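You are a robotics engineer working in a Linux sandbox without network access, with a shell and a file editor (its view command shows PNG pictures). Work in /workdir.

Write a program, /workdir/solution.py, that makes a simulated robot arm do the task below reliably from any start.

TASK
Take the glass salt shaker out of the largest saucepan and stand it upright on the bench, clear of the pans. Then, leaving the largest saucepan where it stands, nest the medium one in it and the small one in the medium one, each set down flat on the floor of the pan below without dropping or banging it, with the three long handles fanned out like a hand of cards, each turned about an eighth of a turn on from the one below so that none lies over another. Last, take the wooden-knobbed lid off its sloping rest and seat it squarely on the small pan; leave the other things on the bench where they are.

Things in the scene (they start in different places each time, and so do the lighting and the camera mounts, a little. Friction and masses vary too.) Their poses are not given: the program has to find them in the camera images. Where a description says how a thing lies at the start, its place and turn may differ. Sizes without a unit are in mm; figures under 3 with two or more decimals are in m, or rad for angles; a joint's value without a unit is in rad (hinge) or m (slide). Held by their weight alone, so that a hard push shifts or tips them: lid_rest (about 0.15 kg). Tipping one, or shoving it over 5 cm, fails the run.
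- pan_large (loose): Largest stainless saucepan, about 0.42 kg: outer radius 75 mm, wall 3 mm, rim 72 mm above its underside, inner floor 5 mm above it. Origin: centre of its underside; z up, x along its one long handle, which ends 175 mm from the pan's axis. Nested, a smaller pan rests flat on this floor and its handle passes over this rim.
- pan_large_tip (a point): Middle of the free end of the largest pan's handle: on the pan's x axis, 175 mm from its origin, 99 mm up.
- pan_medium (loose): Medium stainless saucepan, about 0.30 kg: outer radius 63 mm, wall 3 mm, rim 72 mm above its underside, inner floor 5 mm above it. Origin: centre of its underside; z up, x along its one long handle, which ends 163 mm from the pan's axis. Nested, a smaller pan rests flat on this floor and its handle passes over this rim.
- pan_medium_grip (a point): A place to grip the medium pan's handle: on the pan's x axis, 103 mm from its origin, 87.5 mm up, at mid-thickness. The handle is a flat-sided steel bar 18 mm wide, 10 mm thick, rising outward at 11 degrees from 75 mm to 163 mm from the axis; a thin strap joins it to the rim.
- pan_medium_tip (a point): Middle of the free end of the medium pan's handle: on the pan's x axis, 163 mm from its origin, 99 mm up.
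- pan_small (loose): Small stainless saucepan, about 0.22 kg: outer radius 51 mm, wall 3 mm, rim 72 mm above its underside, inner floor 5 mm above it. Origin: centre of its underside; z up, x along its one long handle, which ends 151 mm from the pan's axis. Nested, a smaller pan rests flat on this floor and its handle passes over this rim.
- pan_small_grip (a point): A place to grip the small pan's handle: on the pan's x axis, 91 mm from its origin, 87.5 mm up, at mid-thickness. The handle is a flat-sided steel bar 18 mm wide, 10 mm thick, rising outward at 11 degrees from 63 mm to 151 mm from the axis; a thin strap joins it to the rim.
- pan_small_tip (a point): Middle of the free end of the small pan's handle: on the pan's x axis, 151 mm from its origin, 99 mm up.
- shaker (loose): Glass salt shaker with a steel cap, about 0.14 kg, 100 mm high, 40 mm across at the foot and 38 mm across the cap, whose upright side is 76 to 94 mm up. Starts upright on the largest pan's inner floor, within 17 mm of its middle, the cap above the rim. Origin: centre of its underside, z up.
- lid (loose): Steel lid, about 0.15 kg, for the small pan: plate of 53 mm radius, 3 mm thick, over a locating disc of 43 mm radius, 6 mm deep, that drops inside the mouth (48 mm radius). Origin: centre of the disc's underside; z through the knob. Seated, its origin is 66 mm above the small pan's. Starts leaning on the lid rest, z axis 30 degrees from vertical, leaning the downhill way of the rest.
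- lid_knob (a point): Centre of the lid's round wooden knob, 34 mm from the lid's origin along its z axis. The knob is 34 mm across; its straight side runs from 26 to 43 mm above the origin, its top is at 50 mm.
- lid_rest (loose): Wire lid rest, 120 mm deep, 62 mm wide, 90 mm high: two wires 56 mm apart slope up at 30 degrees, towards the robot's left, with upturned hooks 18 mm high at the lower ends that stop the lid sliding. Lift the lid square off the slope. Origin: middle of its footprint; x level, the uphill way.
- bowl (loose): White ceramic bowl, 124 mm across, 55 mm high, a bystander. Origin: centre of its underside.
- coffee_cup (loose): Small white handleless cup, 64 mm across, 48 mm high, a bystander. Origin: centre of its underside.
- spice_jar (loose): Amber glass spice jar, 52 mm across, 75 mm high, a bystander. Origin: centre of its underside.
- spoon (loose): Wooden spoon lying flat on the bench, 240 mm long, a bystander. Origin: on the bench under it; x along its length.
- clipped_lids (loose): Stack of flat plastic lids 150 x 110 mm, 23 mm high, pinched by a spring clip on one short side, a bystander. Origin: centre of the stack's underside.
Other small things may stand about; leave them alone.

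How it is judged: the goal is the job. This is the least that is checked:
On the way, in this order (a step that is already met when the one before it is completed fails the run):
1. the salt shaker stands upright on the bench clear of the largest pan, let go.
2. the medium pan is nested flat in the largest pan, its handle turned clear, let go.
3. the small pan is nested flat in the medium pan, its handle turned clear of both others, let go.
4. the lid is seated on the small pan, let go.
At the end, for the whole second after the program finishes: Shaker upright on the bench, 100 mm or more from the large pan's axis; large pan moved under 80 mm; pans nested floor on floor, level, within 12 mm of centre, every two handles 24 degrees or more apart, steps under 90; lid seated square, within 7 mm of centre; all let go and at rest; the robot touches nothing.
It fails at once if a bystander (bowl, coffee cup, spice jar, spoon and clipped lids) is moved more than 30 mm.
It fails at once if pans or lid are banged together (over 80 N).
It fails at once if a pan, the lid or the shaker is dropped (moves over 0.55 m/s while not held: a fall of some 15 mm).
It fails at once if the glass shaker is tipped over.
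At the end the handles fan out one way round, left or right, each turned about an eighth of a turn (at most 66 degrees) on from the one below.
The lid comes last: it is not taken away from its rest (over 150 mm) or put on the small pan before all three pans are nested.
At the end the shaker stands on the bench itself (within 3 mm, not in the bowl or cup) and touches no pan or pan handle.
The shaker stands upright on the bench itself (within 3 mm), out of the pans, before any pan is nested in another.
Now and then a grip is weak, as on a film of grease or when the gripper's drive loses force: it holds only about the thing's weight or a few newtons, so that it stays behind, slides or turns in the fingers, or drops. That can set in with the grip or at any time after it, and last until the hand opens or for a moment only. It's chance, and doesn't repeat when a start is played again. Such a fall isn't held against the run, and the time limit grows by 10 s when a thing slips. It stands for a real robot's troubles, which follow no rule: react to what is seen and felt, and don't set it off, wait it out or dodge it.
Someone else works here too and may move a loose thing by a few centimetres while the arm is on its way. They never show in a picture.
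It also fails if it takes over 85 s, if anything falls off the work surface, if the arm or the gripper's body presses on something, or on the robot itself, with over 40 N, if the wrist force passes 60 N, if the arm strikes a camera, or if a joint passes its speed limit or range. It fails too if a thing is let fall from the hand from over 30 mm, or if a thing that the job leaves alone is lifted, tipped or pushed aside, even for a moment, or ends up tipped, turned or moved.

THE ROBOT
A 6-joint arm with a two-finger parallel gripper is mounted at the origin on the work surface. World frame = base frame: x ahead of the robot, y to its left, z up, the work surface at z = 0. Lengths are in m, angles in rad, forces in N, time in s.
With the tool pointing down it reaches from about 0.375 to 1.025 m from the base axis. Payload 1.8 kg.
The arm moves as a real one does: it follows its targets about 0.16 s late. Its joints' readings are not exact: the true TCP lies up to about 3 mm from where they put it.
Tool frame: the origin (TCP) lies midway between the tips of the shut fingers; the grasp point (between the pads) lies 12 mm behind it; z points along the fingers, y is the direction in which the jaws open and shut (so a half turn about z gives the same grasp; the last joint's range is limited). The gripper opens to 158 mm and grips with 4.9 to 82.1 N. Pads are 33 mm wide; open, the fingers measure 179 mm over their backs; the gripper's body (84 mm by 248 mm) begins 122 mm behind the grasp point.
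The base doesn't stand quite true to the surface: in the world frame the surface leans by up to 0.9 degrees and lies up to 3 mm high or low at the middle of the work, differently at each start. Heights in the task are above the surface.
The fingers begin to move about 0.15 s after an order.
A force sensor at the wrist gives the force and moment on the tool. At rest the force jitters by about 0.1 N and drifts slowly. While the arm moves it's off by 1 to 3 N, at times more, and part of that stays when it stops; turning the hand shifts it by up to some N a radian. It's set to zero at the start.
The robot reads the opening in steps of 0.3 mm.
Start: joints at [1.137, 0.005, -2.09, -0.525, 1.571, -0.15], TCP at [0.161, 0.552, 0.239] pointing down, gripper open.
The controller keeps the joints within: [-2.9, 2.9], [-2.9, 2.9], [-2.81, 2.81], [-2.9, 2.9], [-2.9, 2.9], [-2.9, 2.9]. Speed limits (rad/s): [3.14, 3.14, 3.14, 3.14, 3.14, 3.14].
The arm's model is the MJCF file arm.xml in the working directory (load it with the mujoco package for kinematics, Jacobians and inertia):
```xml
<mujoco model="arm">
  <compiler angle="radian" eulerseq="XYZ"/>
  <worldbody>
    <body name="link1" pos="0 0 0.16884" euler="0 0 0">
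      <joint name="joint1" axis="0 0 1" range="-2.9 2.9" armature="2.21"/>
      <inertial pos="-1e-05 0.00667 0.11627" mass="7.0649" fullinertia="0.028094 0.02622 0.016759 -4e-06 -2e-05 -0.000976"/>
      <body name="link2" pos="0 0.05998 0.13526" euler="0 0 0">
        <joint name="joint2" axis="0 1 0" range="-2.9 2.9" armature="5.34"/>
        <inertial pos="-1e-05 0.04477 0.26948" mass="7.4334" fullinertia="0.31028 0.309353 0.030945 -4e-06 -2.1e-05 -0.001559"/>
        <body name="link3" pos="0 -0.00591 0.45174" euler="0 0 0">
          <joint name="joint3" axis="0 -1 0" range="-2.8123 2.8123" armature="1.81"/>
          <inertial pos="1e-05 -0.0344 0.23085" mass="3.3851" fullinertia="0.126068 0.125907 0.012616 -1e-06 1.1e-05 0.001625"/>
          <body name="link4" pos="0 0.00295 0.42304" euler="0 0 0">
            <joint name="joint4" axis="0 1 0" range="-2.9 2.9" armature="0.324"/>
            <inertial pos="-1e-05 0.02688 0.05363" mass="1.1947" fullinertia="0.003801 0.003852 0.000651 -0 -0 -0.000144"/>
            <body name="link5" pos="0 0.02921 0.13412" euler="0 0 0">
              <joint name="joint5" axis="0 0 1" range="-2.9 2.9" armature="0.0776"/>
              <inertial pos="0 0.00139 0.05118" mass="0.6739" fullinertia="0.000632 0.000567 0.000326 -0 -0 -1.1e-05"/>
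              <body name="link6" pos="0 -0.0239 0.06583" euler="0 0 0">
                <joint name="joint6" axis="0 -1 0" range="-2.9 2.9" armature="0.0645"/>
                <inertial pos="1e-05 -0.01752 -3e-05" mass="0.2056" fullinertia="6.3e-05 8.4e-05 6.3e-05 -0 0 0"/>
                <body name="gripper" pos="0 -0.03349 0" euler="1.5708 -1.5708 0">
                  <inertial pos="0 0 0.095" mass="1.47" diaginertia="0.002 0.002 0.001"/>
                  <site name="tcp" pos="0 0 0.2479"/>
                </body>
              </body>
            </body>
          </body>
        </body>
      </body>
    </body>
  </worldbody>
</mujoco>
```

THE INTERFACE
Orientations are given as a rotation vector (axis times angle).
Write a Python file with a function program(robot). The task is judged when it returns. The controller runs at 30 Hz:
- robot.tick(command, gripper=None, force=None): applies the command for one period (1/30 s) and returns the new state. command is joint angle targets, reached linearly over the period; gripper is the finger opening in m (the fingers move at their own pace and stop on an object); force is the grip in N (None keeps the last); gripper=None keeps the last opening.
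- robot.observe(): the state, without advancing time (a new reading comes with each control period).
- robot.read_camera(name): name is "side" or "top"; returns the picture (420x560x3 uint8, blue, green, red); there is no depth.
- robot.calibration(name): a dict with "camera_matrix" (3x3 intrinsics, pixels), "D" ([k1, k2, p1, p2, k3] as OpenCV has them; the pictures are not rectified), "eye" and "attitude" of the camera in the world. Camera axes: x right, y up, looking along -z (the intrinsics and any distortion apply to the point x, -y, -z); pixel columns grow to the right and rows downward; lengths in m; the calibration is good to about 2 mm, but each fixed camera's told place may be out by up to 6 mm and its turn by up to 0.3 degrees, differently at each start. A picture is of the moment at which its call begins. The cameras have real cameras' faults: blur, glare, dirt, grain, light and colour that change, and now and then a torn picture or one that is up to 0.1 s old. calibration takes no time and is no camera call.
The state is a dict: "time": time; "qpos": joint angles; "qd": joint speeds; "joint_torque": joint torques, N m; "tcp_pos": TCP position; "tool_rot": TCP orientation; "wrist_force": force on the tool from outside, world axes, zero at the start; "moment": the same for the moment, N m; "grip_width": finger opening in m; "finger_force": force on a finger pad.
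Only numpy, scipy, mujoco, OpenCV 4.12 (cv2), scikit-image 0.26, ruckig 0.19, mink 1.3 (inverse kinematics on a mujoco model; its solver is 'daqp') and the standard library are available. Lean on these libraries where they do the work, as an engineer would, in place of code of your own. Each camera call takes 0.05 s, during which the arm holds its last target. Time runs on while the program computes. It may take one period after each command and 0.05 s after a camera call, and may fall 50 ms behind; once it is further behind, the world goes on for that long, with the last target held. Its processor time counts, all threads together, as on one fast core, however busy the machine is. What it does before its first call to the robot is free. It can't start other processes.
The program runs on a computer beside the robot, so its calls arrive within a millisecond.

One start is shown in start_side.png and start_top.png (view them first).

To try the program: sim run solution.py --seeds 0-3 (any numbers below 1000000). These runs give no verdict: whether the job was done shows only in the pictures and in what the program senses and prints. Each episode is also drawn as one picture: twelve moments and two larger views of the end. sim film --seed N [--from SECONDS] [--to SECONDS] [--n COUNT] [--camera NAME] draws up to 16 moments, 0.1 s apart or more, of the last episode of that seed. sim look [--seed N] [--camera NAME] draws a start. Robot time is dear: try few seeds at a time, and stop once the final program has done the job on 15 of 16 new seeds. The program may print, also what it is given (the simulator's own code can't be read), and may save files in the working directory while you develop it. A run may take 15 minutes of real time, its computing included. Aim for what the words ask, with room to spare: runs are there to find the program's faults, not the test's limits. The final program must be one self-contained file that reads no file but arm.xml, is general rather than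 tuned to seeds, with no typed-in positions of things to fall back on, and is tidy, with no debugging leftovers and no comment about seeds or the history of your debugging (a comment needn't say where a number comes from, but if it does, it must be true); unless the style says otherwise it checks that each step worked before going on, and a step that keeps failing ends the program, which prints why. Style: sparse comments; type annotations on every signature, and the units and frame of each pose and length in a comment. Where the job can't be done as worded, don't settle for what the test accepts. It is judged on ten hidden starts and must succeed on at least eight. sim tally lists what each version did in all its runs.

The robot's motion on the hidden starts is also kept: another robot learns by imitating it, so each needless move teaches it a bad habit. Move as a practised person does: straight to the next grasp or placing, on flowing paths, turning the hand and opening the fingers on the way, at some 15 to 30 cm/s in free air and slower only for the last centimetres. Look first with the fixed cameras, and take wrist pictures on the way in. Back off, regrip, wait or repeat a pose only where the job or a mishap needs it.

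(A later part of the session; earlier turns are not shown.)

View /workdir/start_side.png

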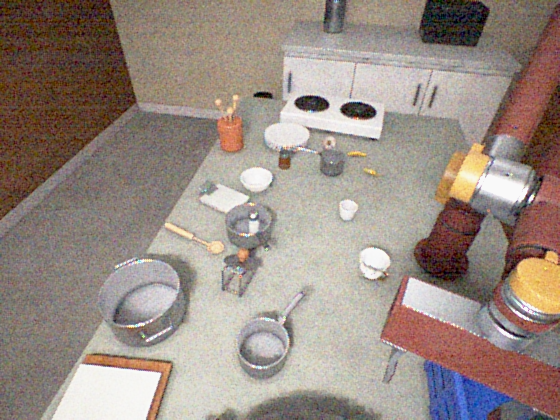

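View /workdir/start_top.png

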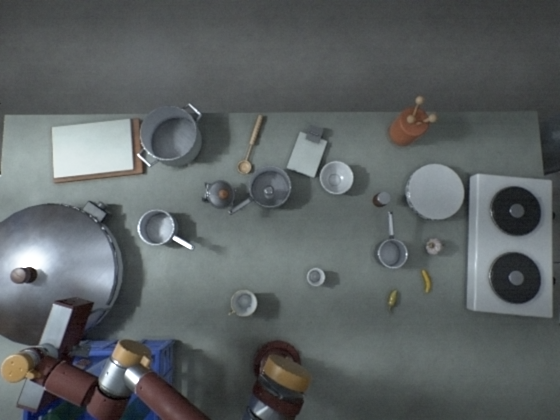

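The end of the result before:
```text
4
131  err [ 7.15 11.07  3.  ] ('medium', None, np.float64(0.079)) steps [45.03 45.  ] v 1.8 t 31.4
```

```bash
cd /workdir && md5sum solution.py; sim run solution.py --seeds 400,500-502 | tee data/final3.txt; cat > /tmp/ends.py <<'E'
import sys,glob,os,cv2,numpy as np
T=[]
for s in sys.argv[1:]:
    im=cv2.imread(max(glob.glob(f'/workdir/pics/film_*_{s}.png'),key=os.path.getmtime))
    a=cv2.resize(im[820:1010,780:1020],None,fx=2.4,fy=2.4,interpolation=cv2.INTER_CUBIC); b=cv2.resize(im[820:1010,215:380],None,fx=2.4,fy=2.4,interpolation=cv2.INTER_CUBIC)
    t=np.hstack([a,b]); cv2.putText(t,s,(5,22),0,.8,(0,255,255),2); T.append(t)
if len(T)%2: T.append(0*T[0])
cv2.imwrite('/workdir/pics/z.png',np.vstack([np.hstack(T[i:i+2]) for i in range(0,len(T),2)]))
E
python /tmp/ends.py 400 500 501 502
```

View /workdir/pics/z.png

```text
0f13a91dba842e44e4694313a1a0fe87  solution.py
seed 400: ran (33.87 s, 0.65 s of it while the program computed)
  peaks (forces smoothed over 0.04 s; joint_speed as a share of its limit): {'wrist_N': 11.12, 'joint_speed': 0.59}
  printed:
    done
seed 500: ran (39.84 s, 0.64 s of it while the program computed)
  peaks (forces smoothed over 0.04 s; joint_speed as a share of its limit): {'wrist_N': 8.32, 'joint_speed': 0.66}; upsets: ['pan_medium was moved 22 mm at 9.1 s']
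  printed:
    small: the grip went weak
    small: the grip went weak
    done
seed 501: ran (38.1 s, 0.73 s of it while the program computed)
  peaks (forces smoothed over 0.04 s; joint_speed as a share of its limit): {'wrist_N': 9.4, 'joint_speed': 0.61}
  printed:
    small: the grip went weak
    done
seed 502: ran (33.12 s, 0.6 s of it while the program computed)
  peaks (forces smoothed over 0.04 s; joint_speed as a share of its limit): {'wrist_N': 9.91, 'joint_speed': 0.67}; upsets: ['pan_medium was moved 20 mm at 8.8 s']
  printed:
    medium: the grip went weak
    done
seed 400 drawn, picture: /workdir/pics/film_107_400.png
seed 500 drawn, picture: /workdir/pics/film_107_500.png
seed 501 drawn, picture: /workdir/pics/film_107_501.png
seed 502 drawn, picture: /workdir/pics/film_107_502.png
4 run
```

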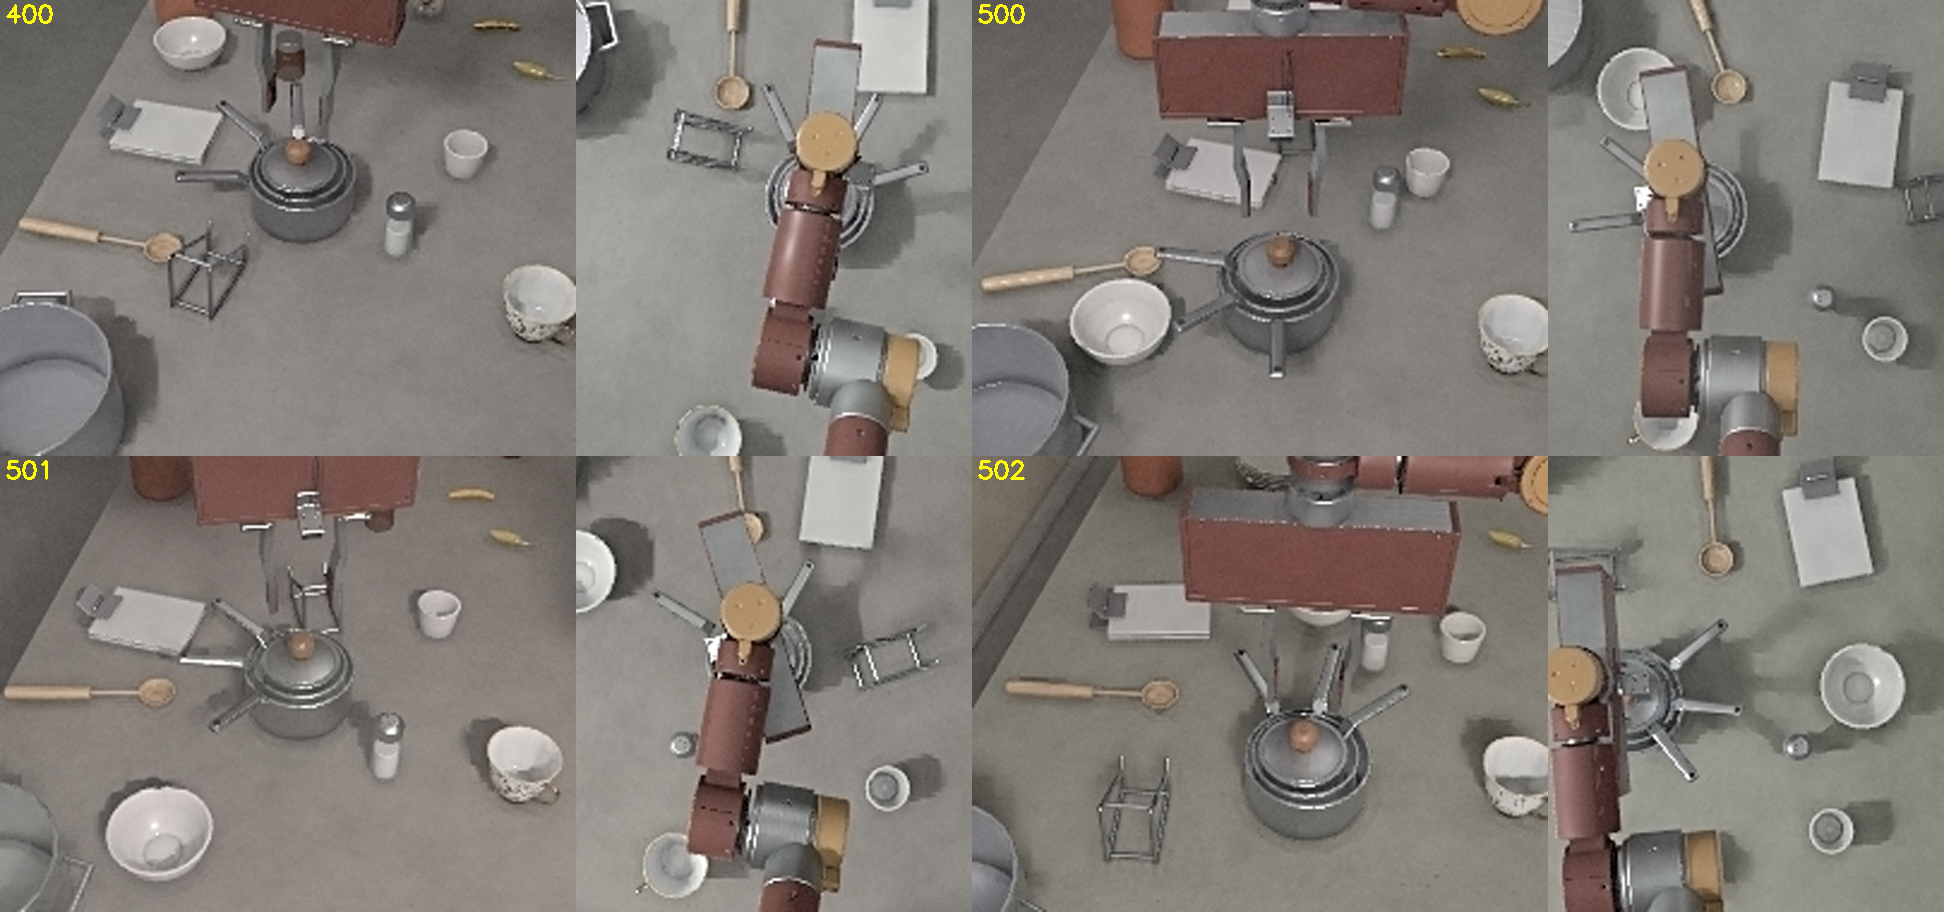

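```bash
cd /workdir && sim run solution.py --seeds 503-506 | tee -a data/final3.txt | grep -v drawn; python /tmp/ends.py 503 504 505 506
```

View /workdir/pics/z.png

```text
seed 503: ran (36.17 s, 0.32 s of it while the program computed)
  peaks (forces smoothed over 0.04 s; joint_speed as a share of its limit): {'wrist_N': 7.73, 'joint_speed': 0.6}
  printed:
    small: the grip went weak
    done
seed 504: ran (33.38 s, 0.67 s of it while the program computed)
  peaks (forces smoothed over 0.04 s; joint_speed as a share of its limit): {'wrist_N': 8.92, 'joint_speed': 0.29}
  printed:
    done
seed 505: ran (34.29 s, 0.84 s of it while the program computed)
  peaks (forces smoothed over 0.04 s; joint_speed as a share of its limit): {'wrist_N': 10.74, 'joint_speed': 0.69}
  printed:
    done
seed 506: ran (38.12 s, 0.37 s of it while the program computed)
  peaks (forces smoothed over 0.04 s; joint_speed as a share of its limit): {'wrist_N': 10.44, 'joint_speed': 0.56}; upsets: ['pan_medium was moved 34 mm at 7.2 s']
  printed:
    medium: the grip went weak
    small: the grip went weak
    done
4 run
```

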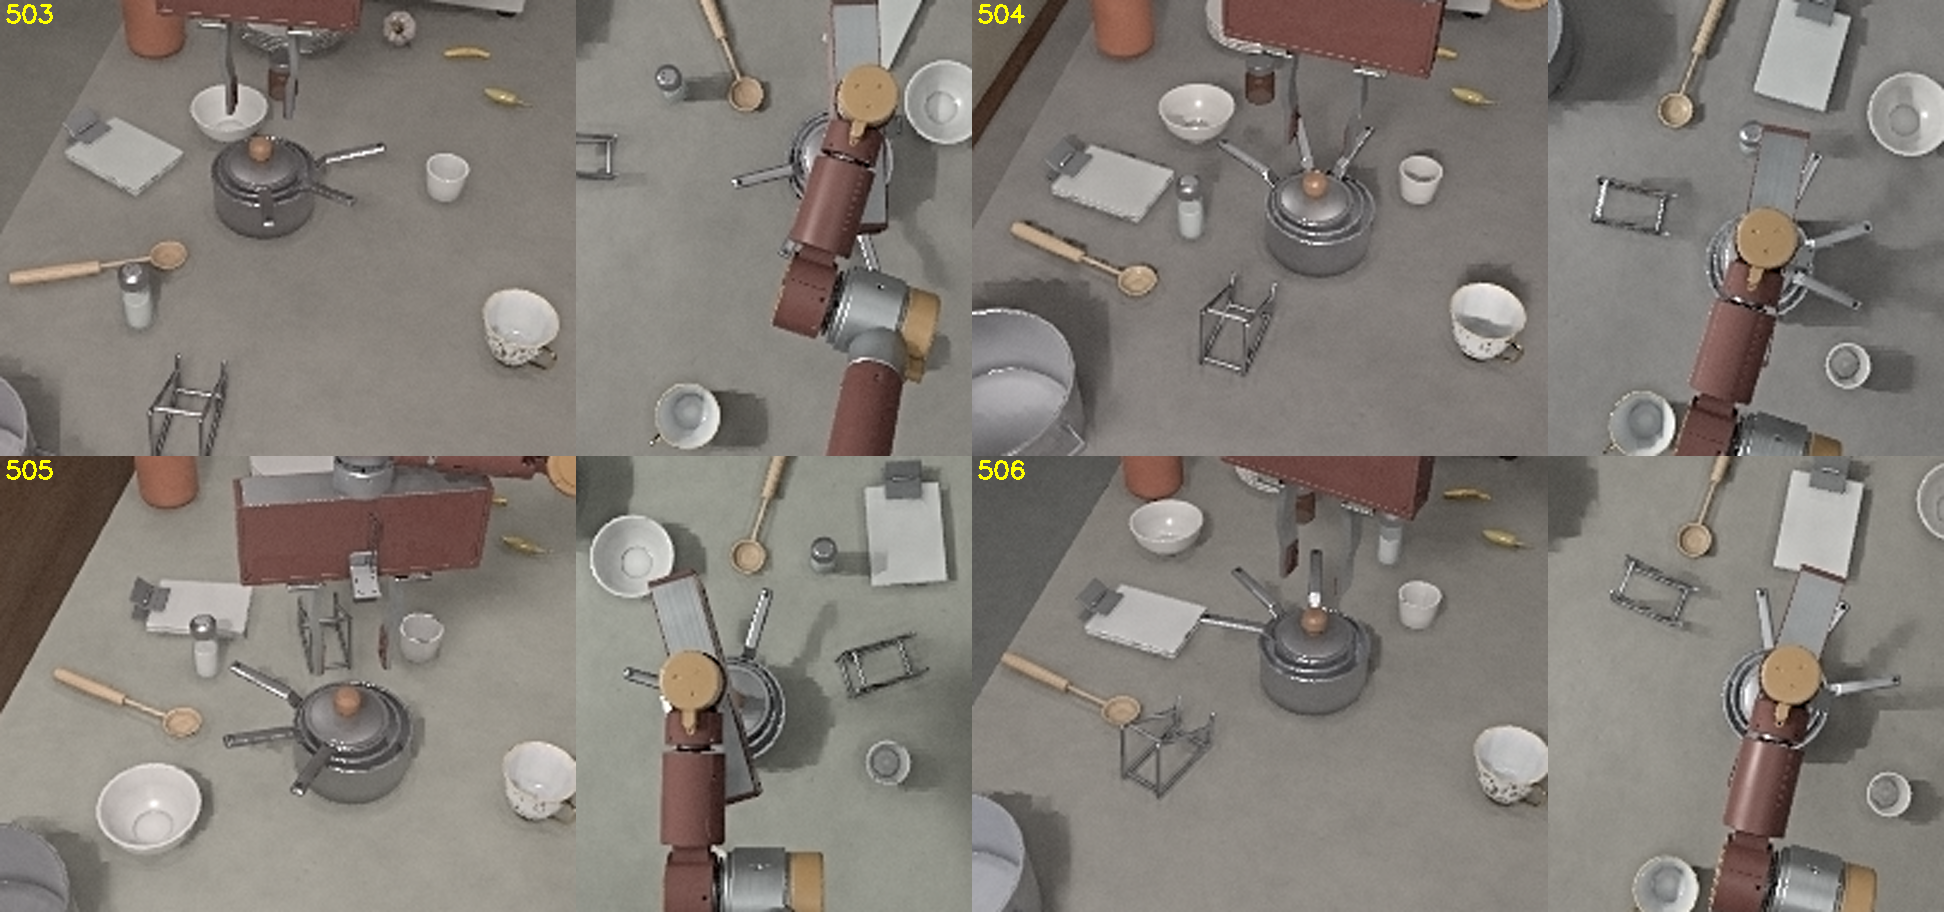

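```bash
cd /workdir && sim run solution.py --seeds 507-510 | tee -a data/final3.txt | grep -v drawn; python /tmp/ends.py 507 508 509 510
```

View /workdir/pics/z.png

```text
seed 507: ran (36.21 s, 0.82 s of it while the program computed)
  peaks (forces smoothed over 0.04 s; joint_speed as a share of its limit): {'wrist_N': 8.4, 'joint_speed': 0.45}
  printed:
    small: the grip went weak
    done
seed 508: ran (35.33 s, 0.53 s of it while the program computed)
  peaks (forces smoothed over 0.04 s; joint_speed as a share of its limit): {'wrist_N': 9.27, 'joint_speed': 0.55}; upsets: ['pan_medium was moved 34 mm at 7.4 s']
  printed:
    lid: the grip went weak
    done
seed 509: ran (36.01 s, 0.62 s of it while the program computed)
  peaks (forces smoothed over 0.04 s; joint_speed as a share of its limit): {'wrist_N': 10.48, 'joint_speed': 0.55}
  printed:
    done
seed 510: ran (34.06 s, 0.57 s of it while the program computed)
  peaks (forces smoothed over 0.04 s; joint_speed as a share of its limit): {'wrist_N': 10.55, 'joint_speed': 0.55}
  printed:
    done
4 run
```

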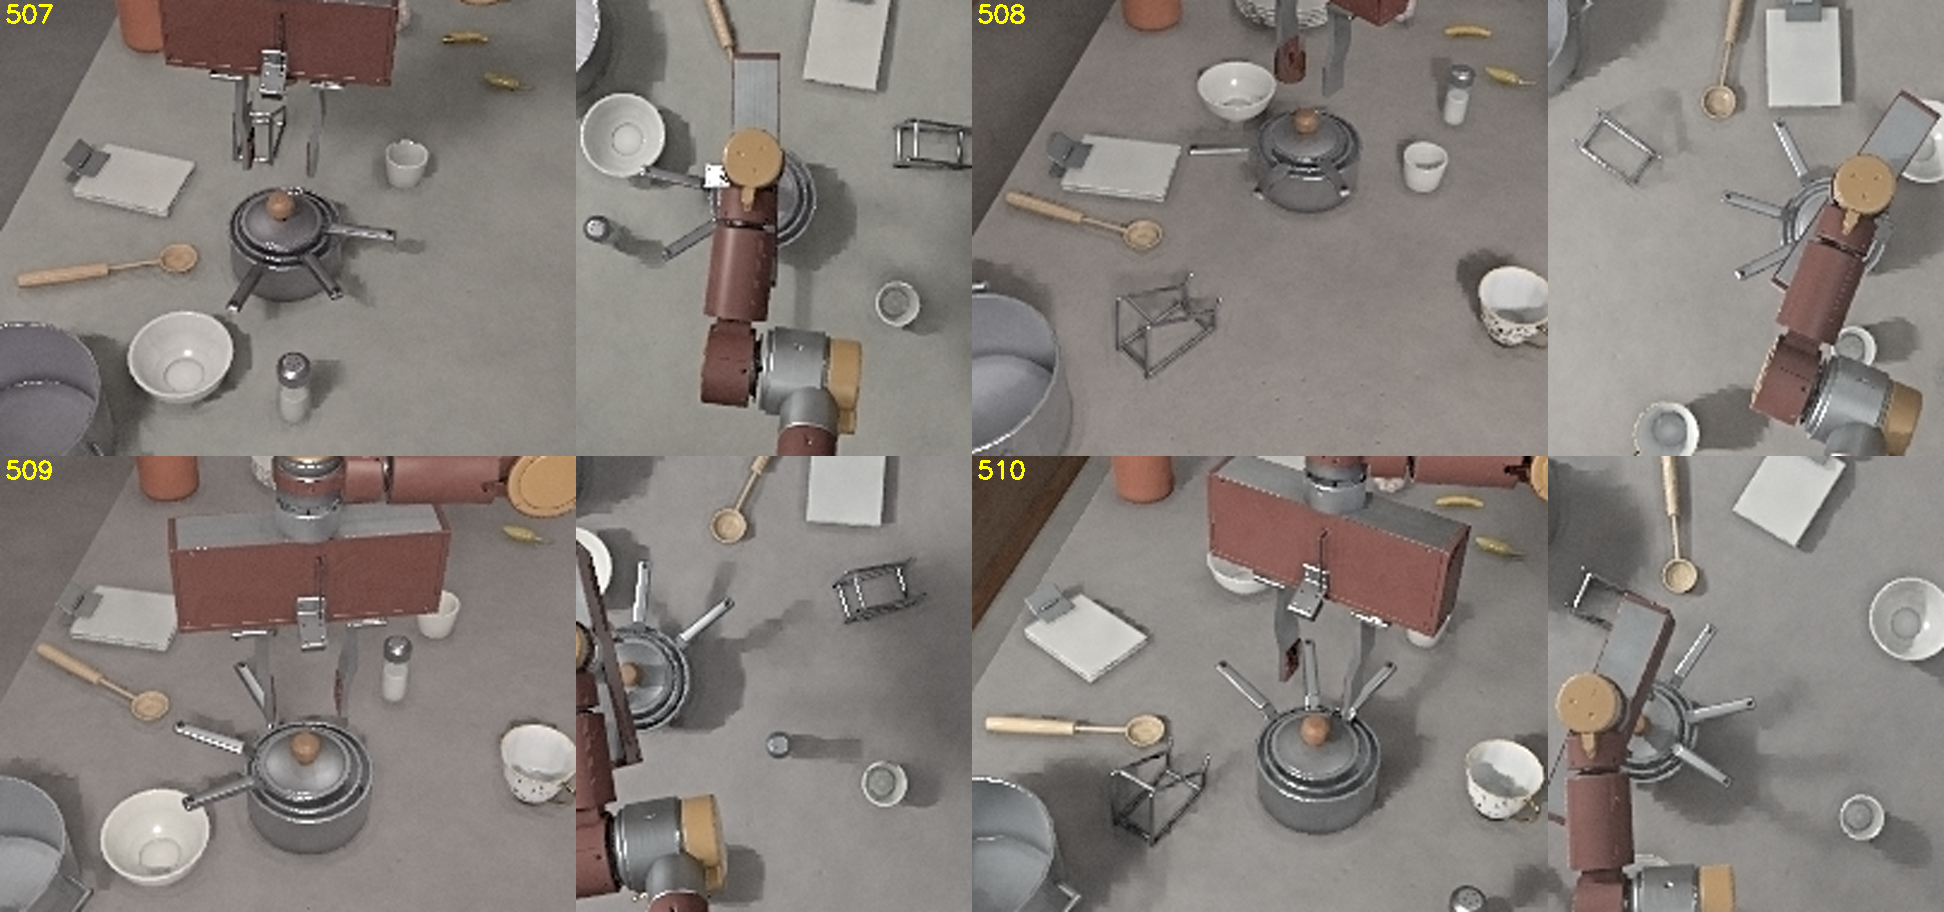

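```bash
cd /workdir && sim run solution.py --seeds 511-515 | tee -a data/final3.txt | grep -v drawn; python /tmp/ends.py 511 512 513 514 515; sim tally | tail -8; md5sum solution.py
```

View /workdir/pics/z.png

```text
seed 511: ran (34.42 s, 0.43 s of it while the program computed)
  peaks (forces smoothed over 0.04 s; joint_speed as a share of its limit): {'wrist_N': 10.03, 'joint_speed': 0.42}
  printed:
    done
seed 512: ran (35.43 s, 0.75 s of it while the program computed)
  peaks (forces smoothed over 0.04 s; joint_speed as a share of its limit): {'wrist_N': 13.49, 'joint_speed': 0.41}
  printed:
    medium: it turned in the fingers
    done
seed 513: ran (36.9 s, 0.3 s of it while the program computed)
  peaks (forces smoothed over 0.04 s; joint_speed as a share of its limit): {'wrist_N': 11.24, 'joint_speed': 0.61}; upsets: ['pan_medium was moved 31 mm at 9.4 s']
  printed:
    done
seed 514: ran (52.38 s, 1.03 s of it while the program computed)
  peaks (forces smoothed over 0.04 s; joint_speed as a share of its limit): {'wrist_N': 9.33, 'joint_speed': 0.41}
  printed:
    shaker: the grip went weak
    medium: it met no support
    done
seed 515: ran (34.38 s, 0.93 s of it while the program computed)
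  peaks (forces smoothed over 0.04 s; joint_speed as a share of its limit): {'wrist_N': 10.09, 'joint_speed': 0.4}
  printed:
    shaker: the grip went weak
    done
5 run
version 12, dev/t.py: 2 runs, on seeds 207-208; peak wrist force 13 N, highest fall 0 mm, largest shift of a thing to be left alone 10 mm
version 13, dev/t.py: 3 runs, on seeds 200,207,209; peak wrist force 12 N, highest fall 0 mm, largest shift of a thing to be left alone 2 mm
version 14, solution.py: 8 runs, on seeds 300-307; peak wrist force 12 N, highest fall 2 mm, largest shift of a thing to be left alone 4 mm
version 15, dev/t.py: 1 runs, on seeds 305; peak wrist force 12 N, highest fall 3 mm, largest shift of a thing to be left alone 2 mm
version 16, dev/t.py: 1 runs, on seeds 305; peak wrist force 13 N, highest fall 0 mm, largest shift of a thing to be left alone 2 mm
version 17, solution.py: 4 runs, on seeds 400-403; peak wrist force 20 N, highest fall 0 mm, largest shift of a thing to be left alone 2 mm
version 18, dev/t.py: 1 runs, on seeds 400; peak wrist force 21 N, highest fall 0 mm, largest shift of a thing to be left alone 0 mm
version 19, solution.py as it stands: 17 runs, on seeds 400,500-515; peak wrist force 14 N, highest fall 1 mm, largest shift of a thing to be left alone 9 mm
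0f13a91dba842e44e4694313a1a0fe87  solution.py
```

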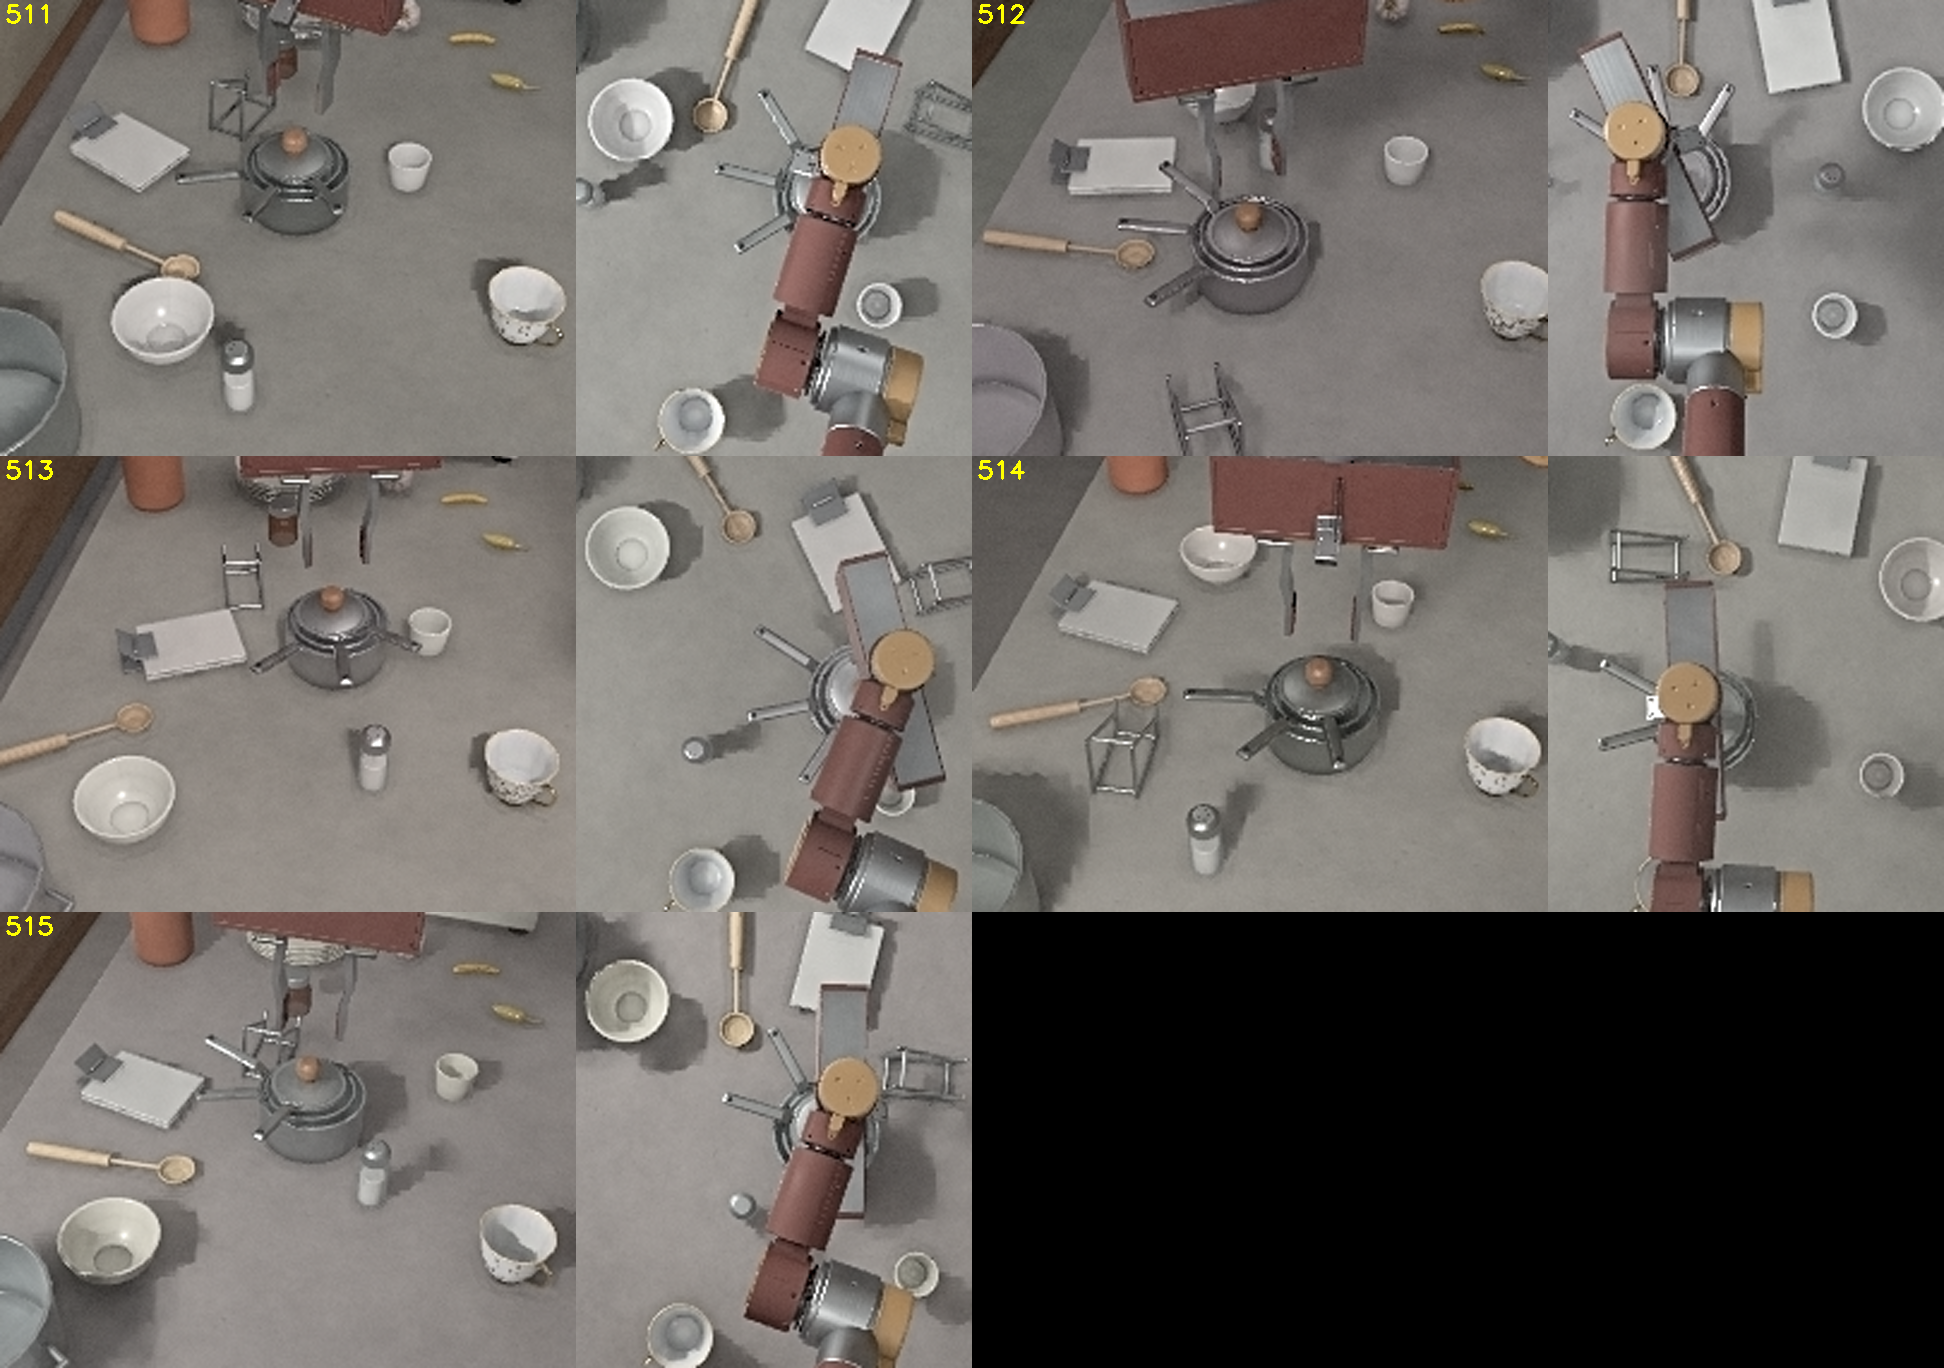

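```bash
cd /workdir && sim film --seed 514 --from 12 --to 34 --n 16; cp $(ls -t pics/part_*.png | head -1) pics/z3.png; for s in 400 $(seq 500 515); do sim film --seed $s --n 2 --camera top >/dev/null; cp $(ls -t pics/part_*.png | head -1) /tmp/fl_$s.png; done; python -c "
import cv2; print(cv2.imread('/tmp/fl_500.png').shape)"
```

View /workdir/pics/z3.png

View /tmp/fl_500.png

```text
picture: /workdir/pics/part_5_514.png
(450, 1200, 3)
```

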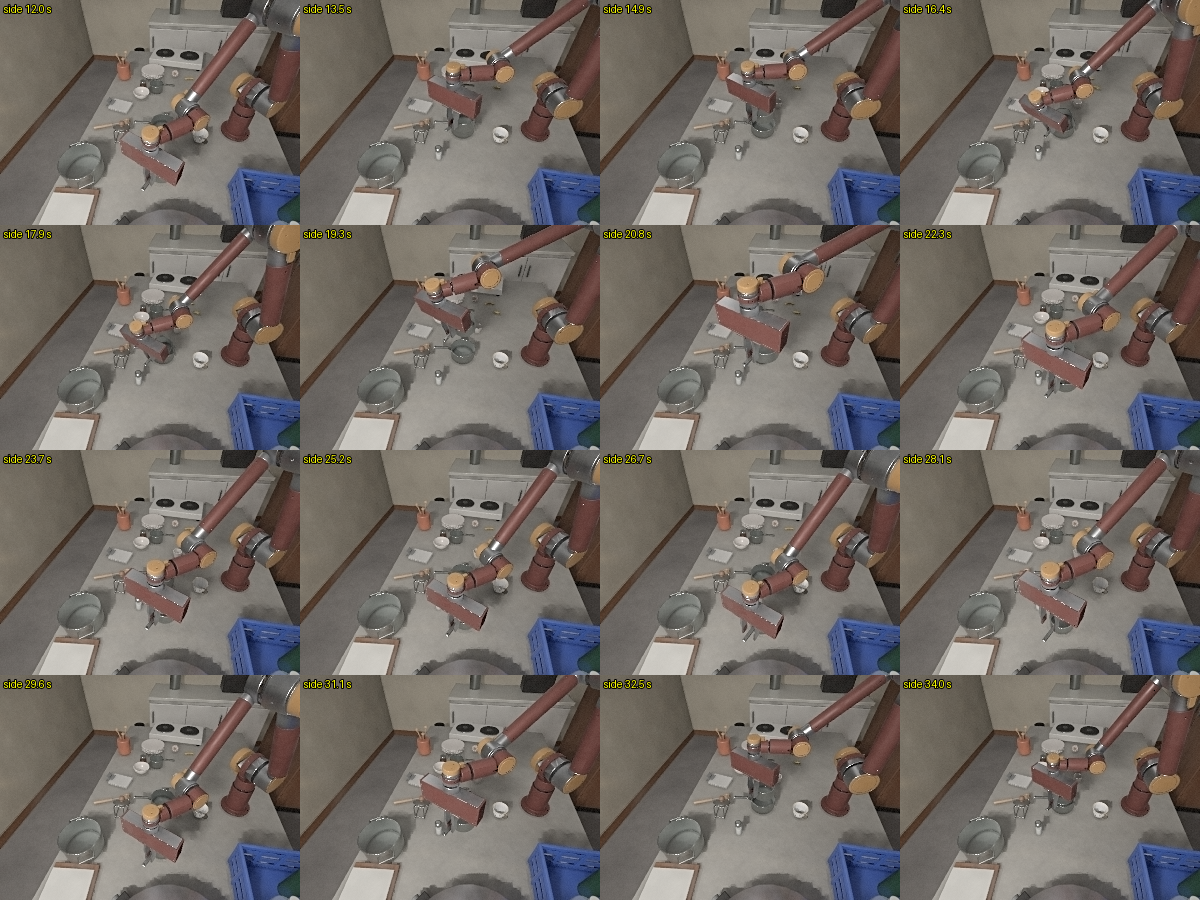

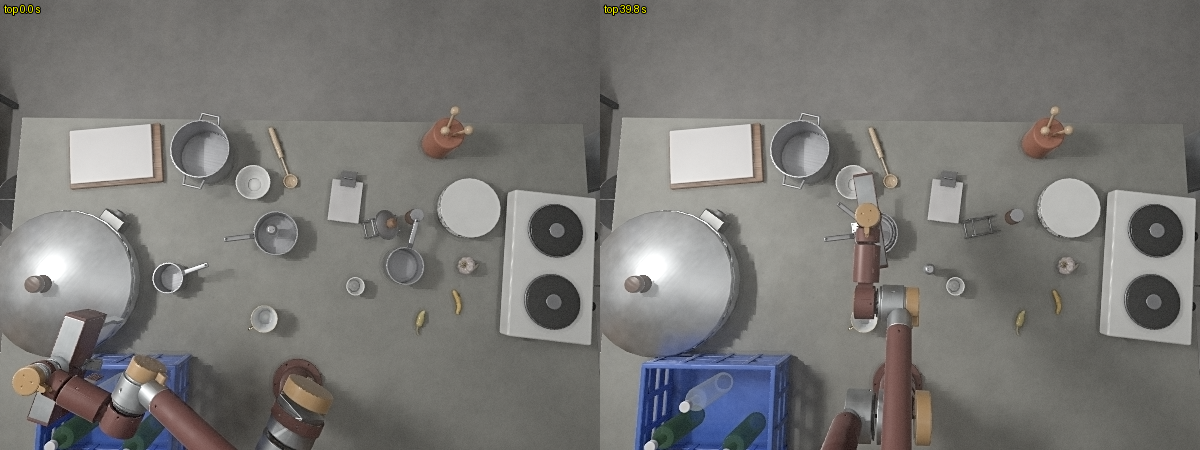

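```bash
cd /workdir && python - <<'E'
import cv2,numpy as np
T=[]
for s in [400,*range(500,516)]:
    im=cv2.imread(f'/tmp/fl_{s}.png'); a,b=(np.log(cv2.cvtColor(x,cv2.COLOR_BGR2GRAY).astype(np.float32)+10)[115:345,190:490] for x in (im[:,:600],im[:,600:]))
    a,b=(x-cv2.GaussianBlur(x,(0,0),6) for x in (a,b)); t=cv2.resize(np.clip(128+200*np.dstack([a,a,b]),0,255).astype(np.uint8),None,fx=2.1,fy=2.1,interpolation=cv2.INTER_CUBIC); cv2.putText(t,str(s),(5,22),0,.8,(0,255,255),2); T.append(t)
T.append(0*T[0])
for k,f in ((0,'z'),(9,'z2')): cv2.imwrite(f'pics/{f}.png',np.vstack([np.hstack(T[i:i+3]) for i in range(k,k+9,3)]))
E
```

View /workdir/pics/z.png

View /workdir/pics/z2.png

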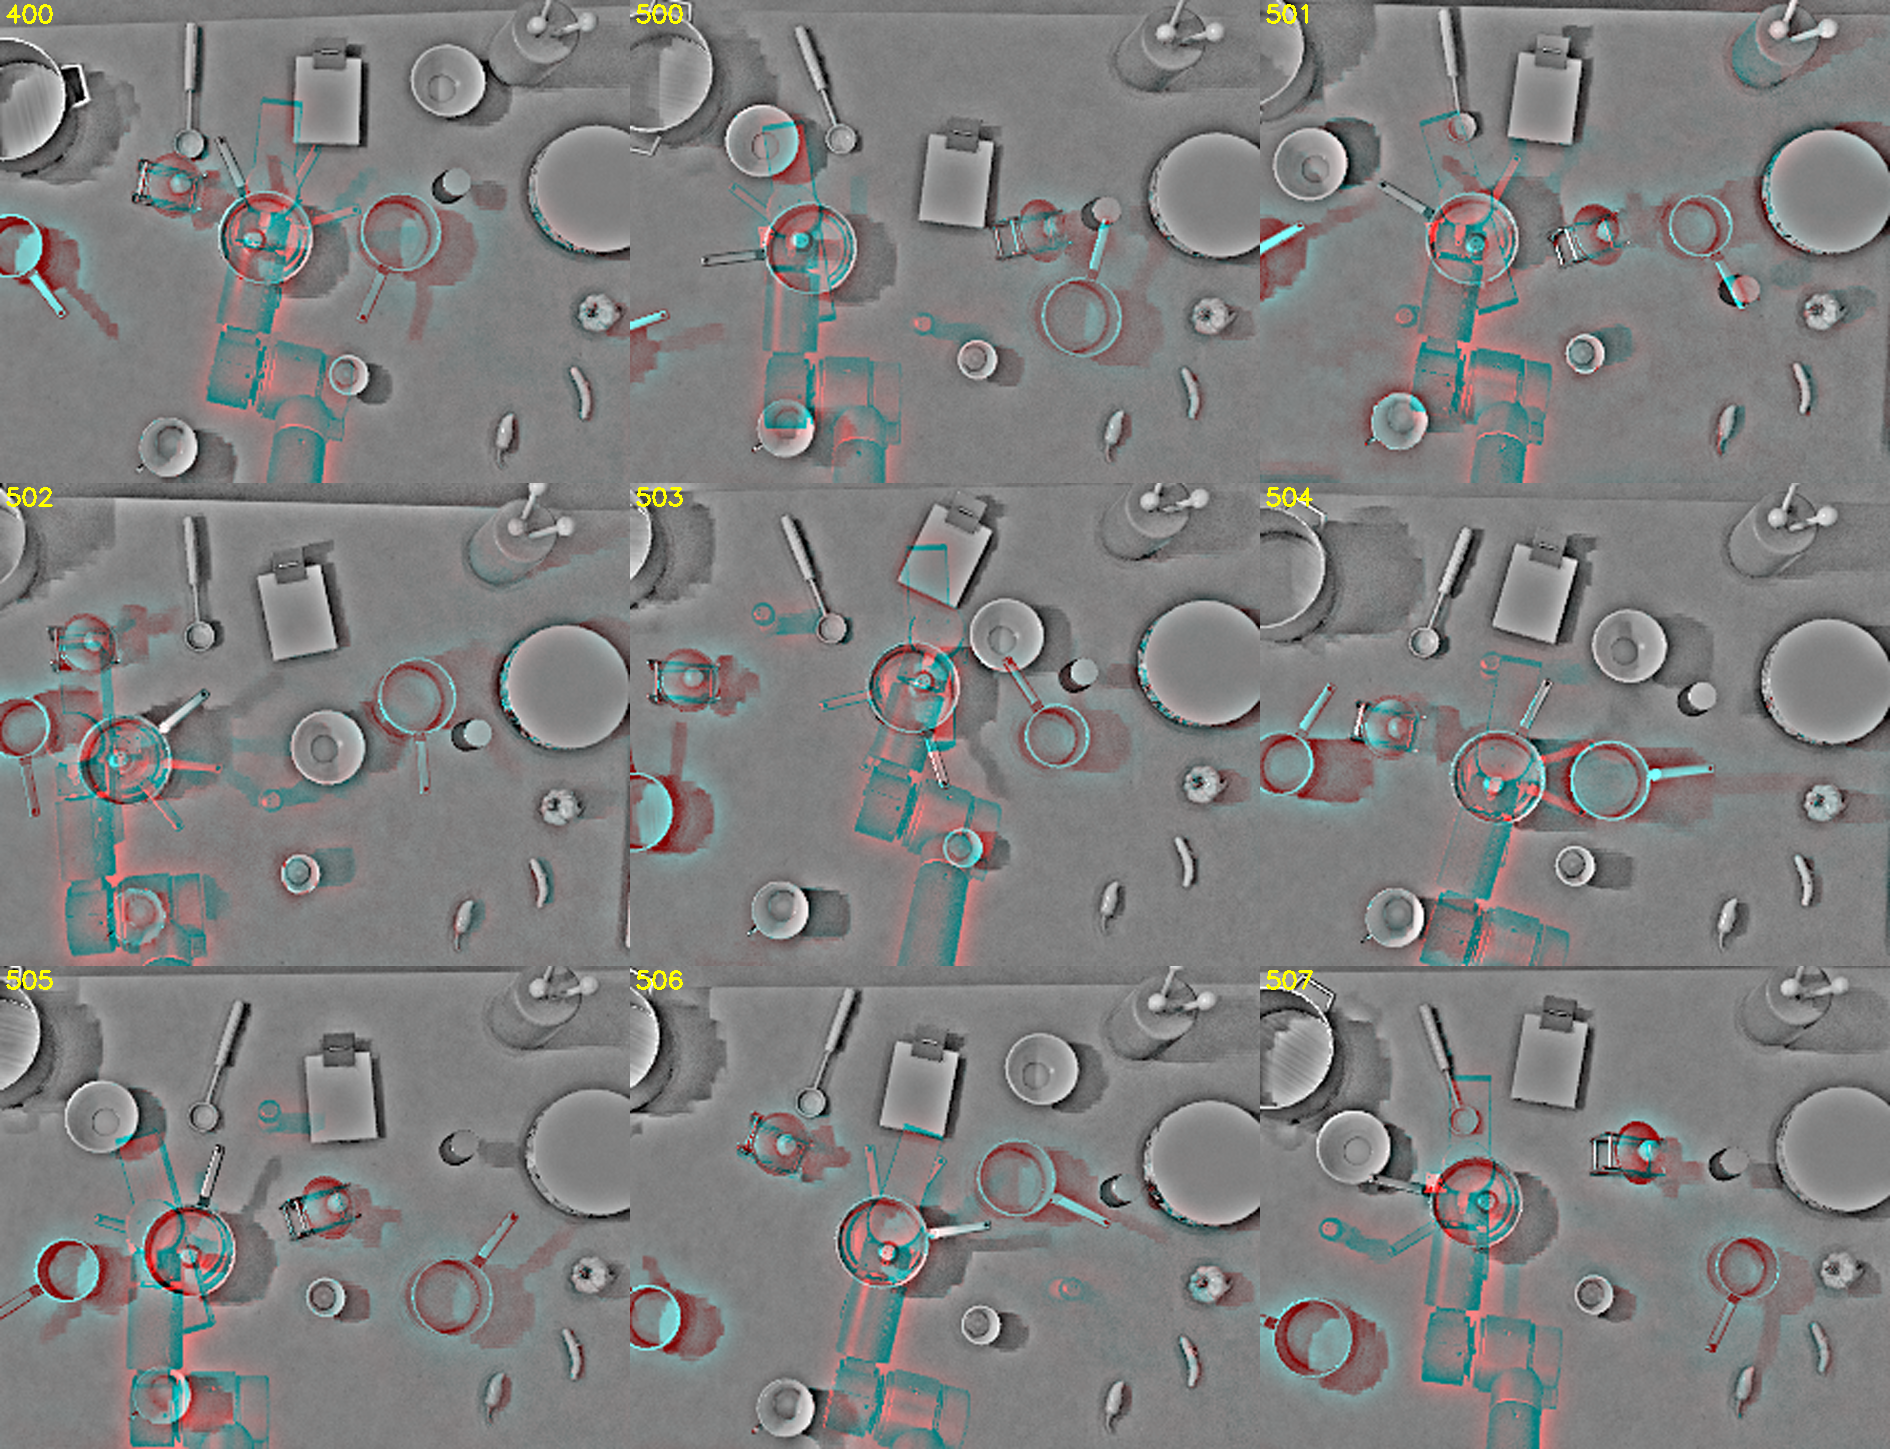

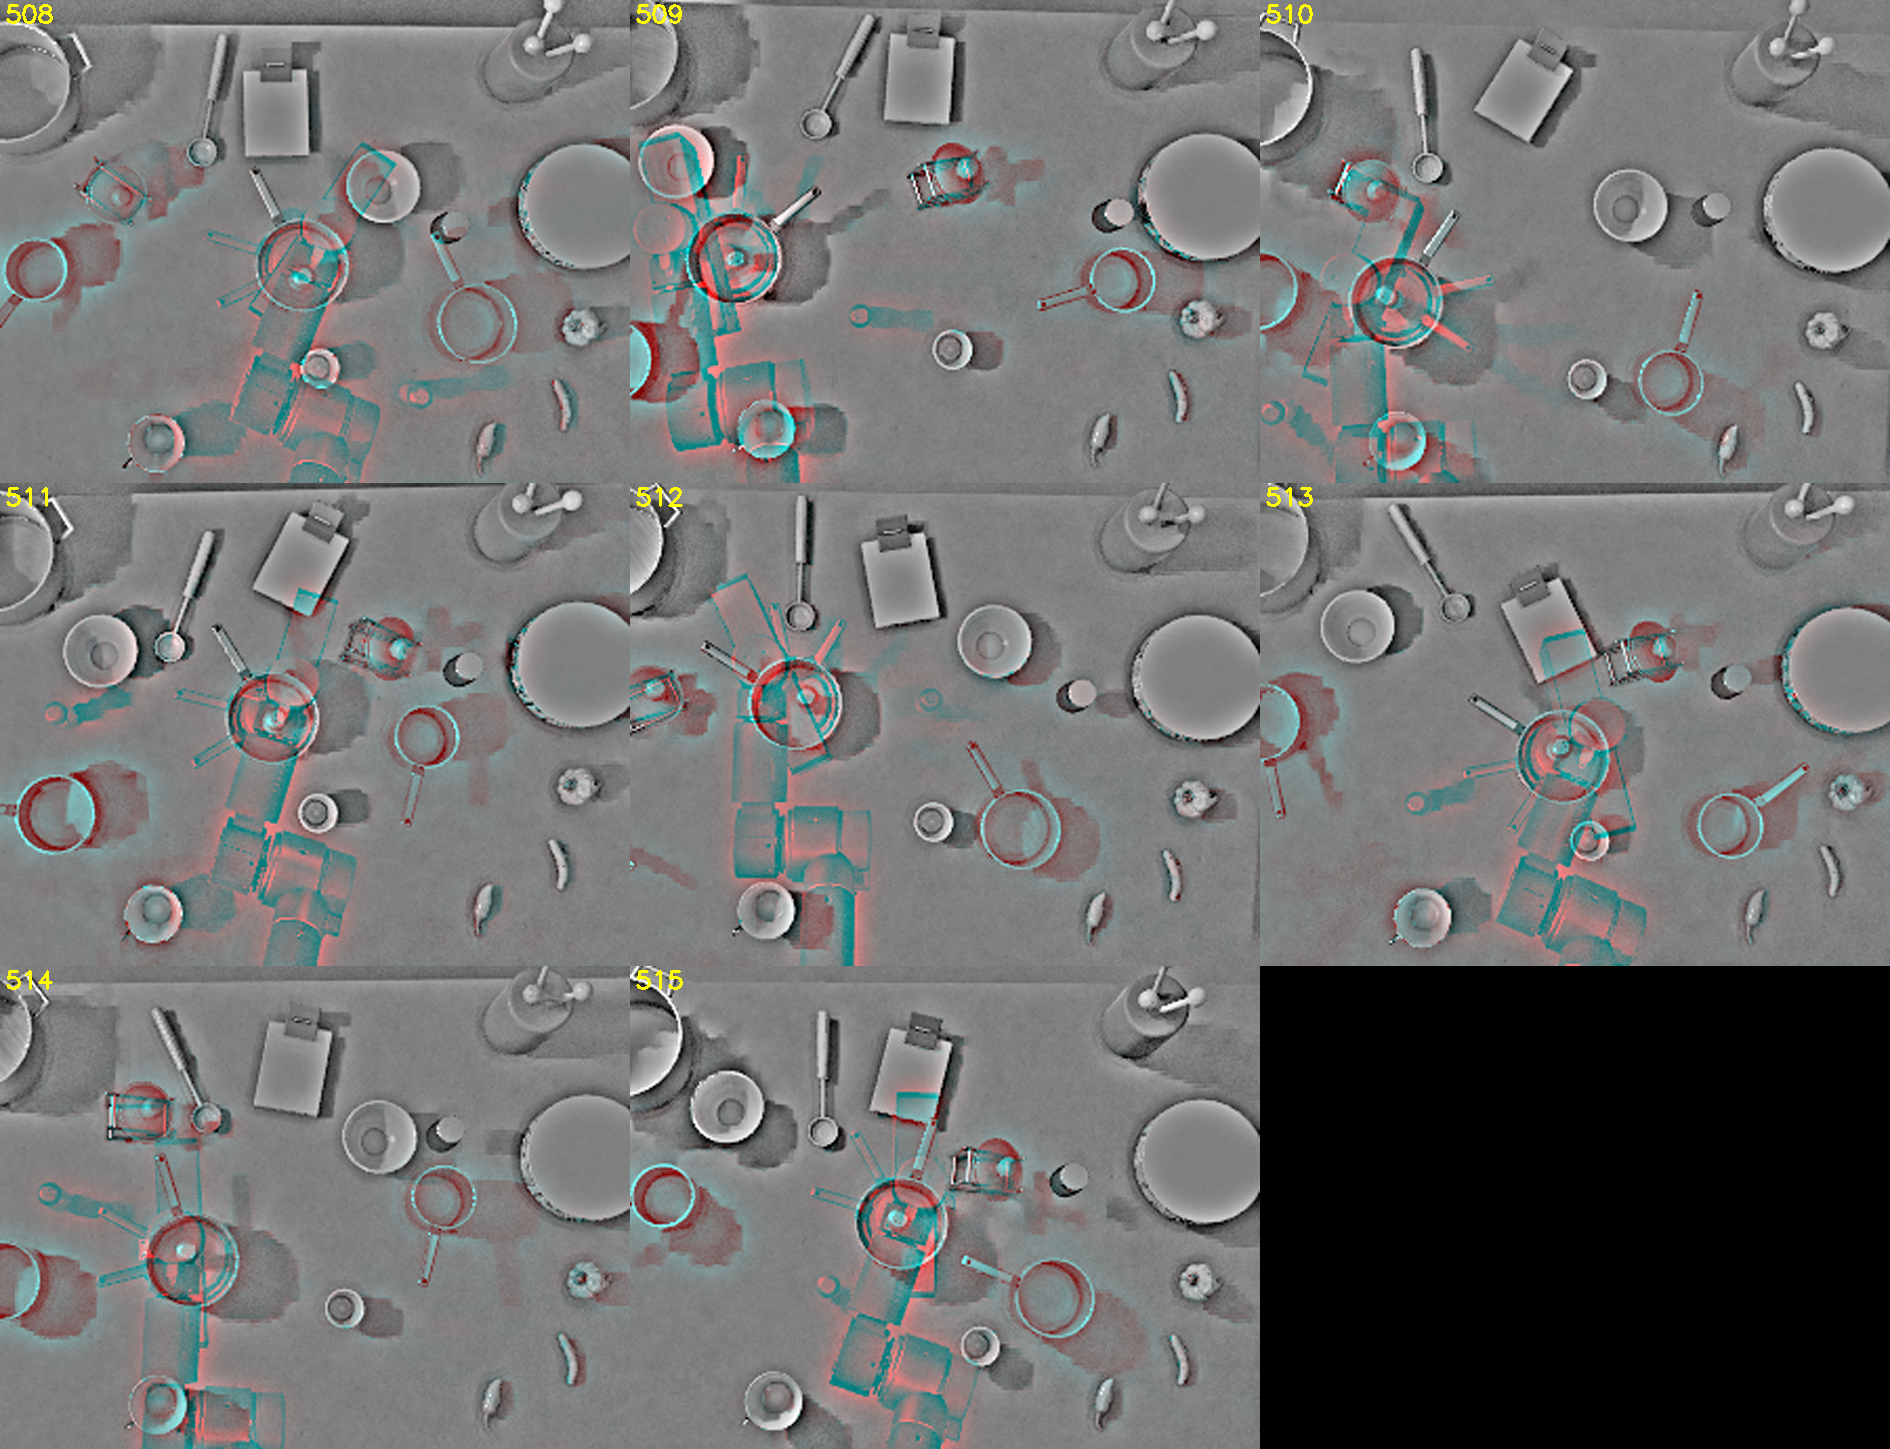

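```bash
cd /workdir && md5sum solution.py; wc -l solution.py; grep -niE 'seed|debug|todo|pickle|imwrite|\bopen\(' solution.py; grep -n 'print(\|from_xml' solution.py; grep -c 'went weak' data/final3.txt; grep -c 'was moved' data/final3.txt
```

```text
0f13a91dba842e44e4694313a1a0fe87  solution.py
1500 solution.py
1448:            print(f"{name}: {further}")
1487:                print(f"{name}: {reason}")
1494:    model = mujoco.MjModel.from_xml_path("arm.xml")
1498:        print(f"stopped: {failure}")
1500:        print("done")
11
5
```

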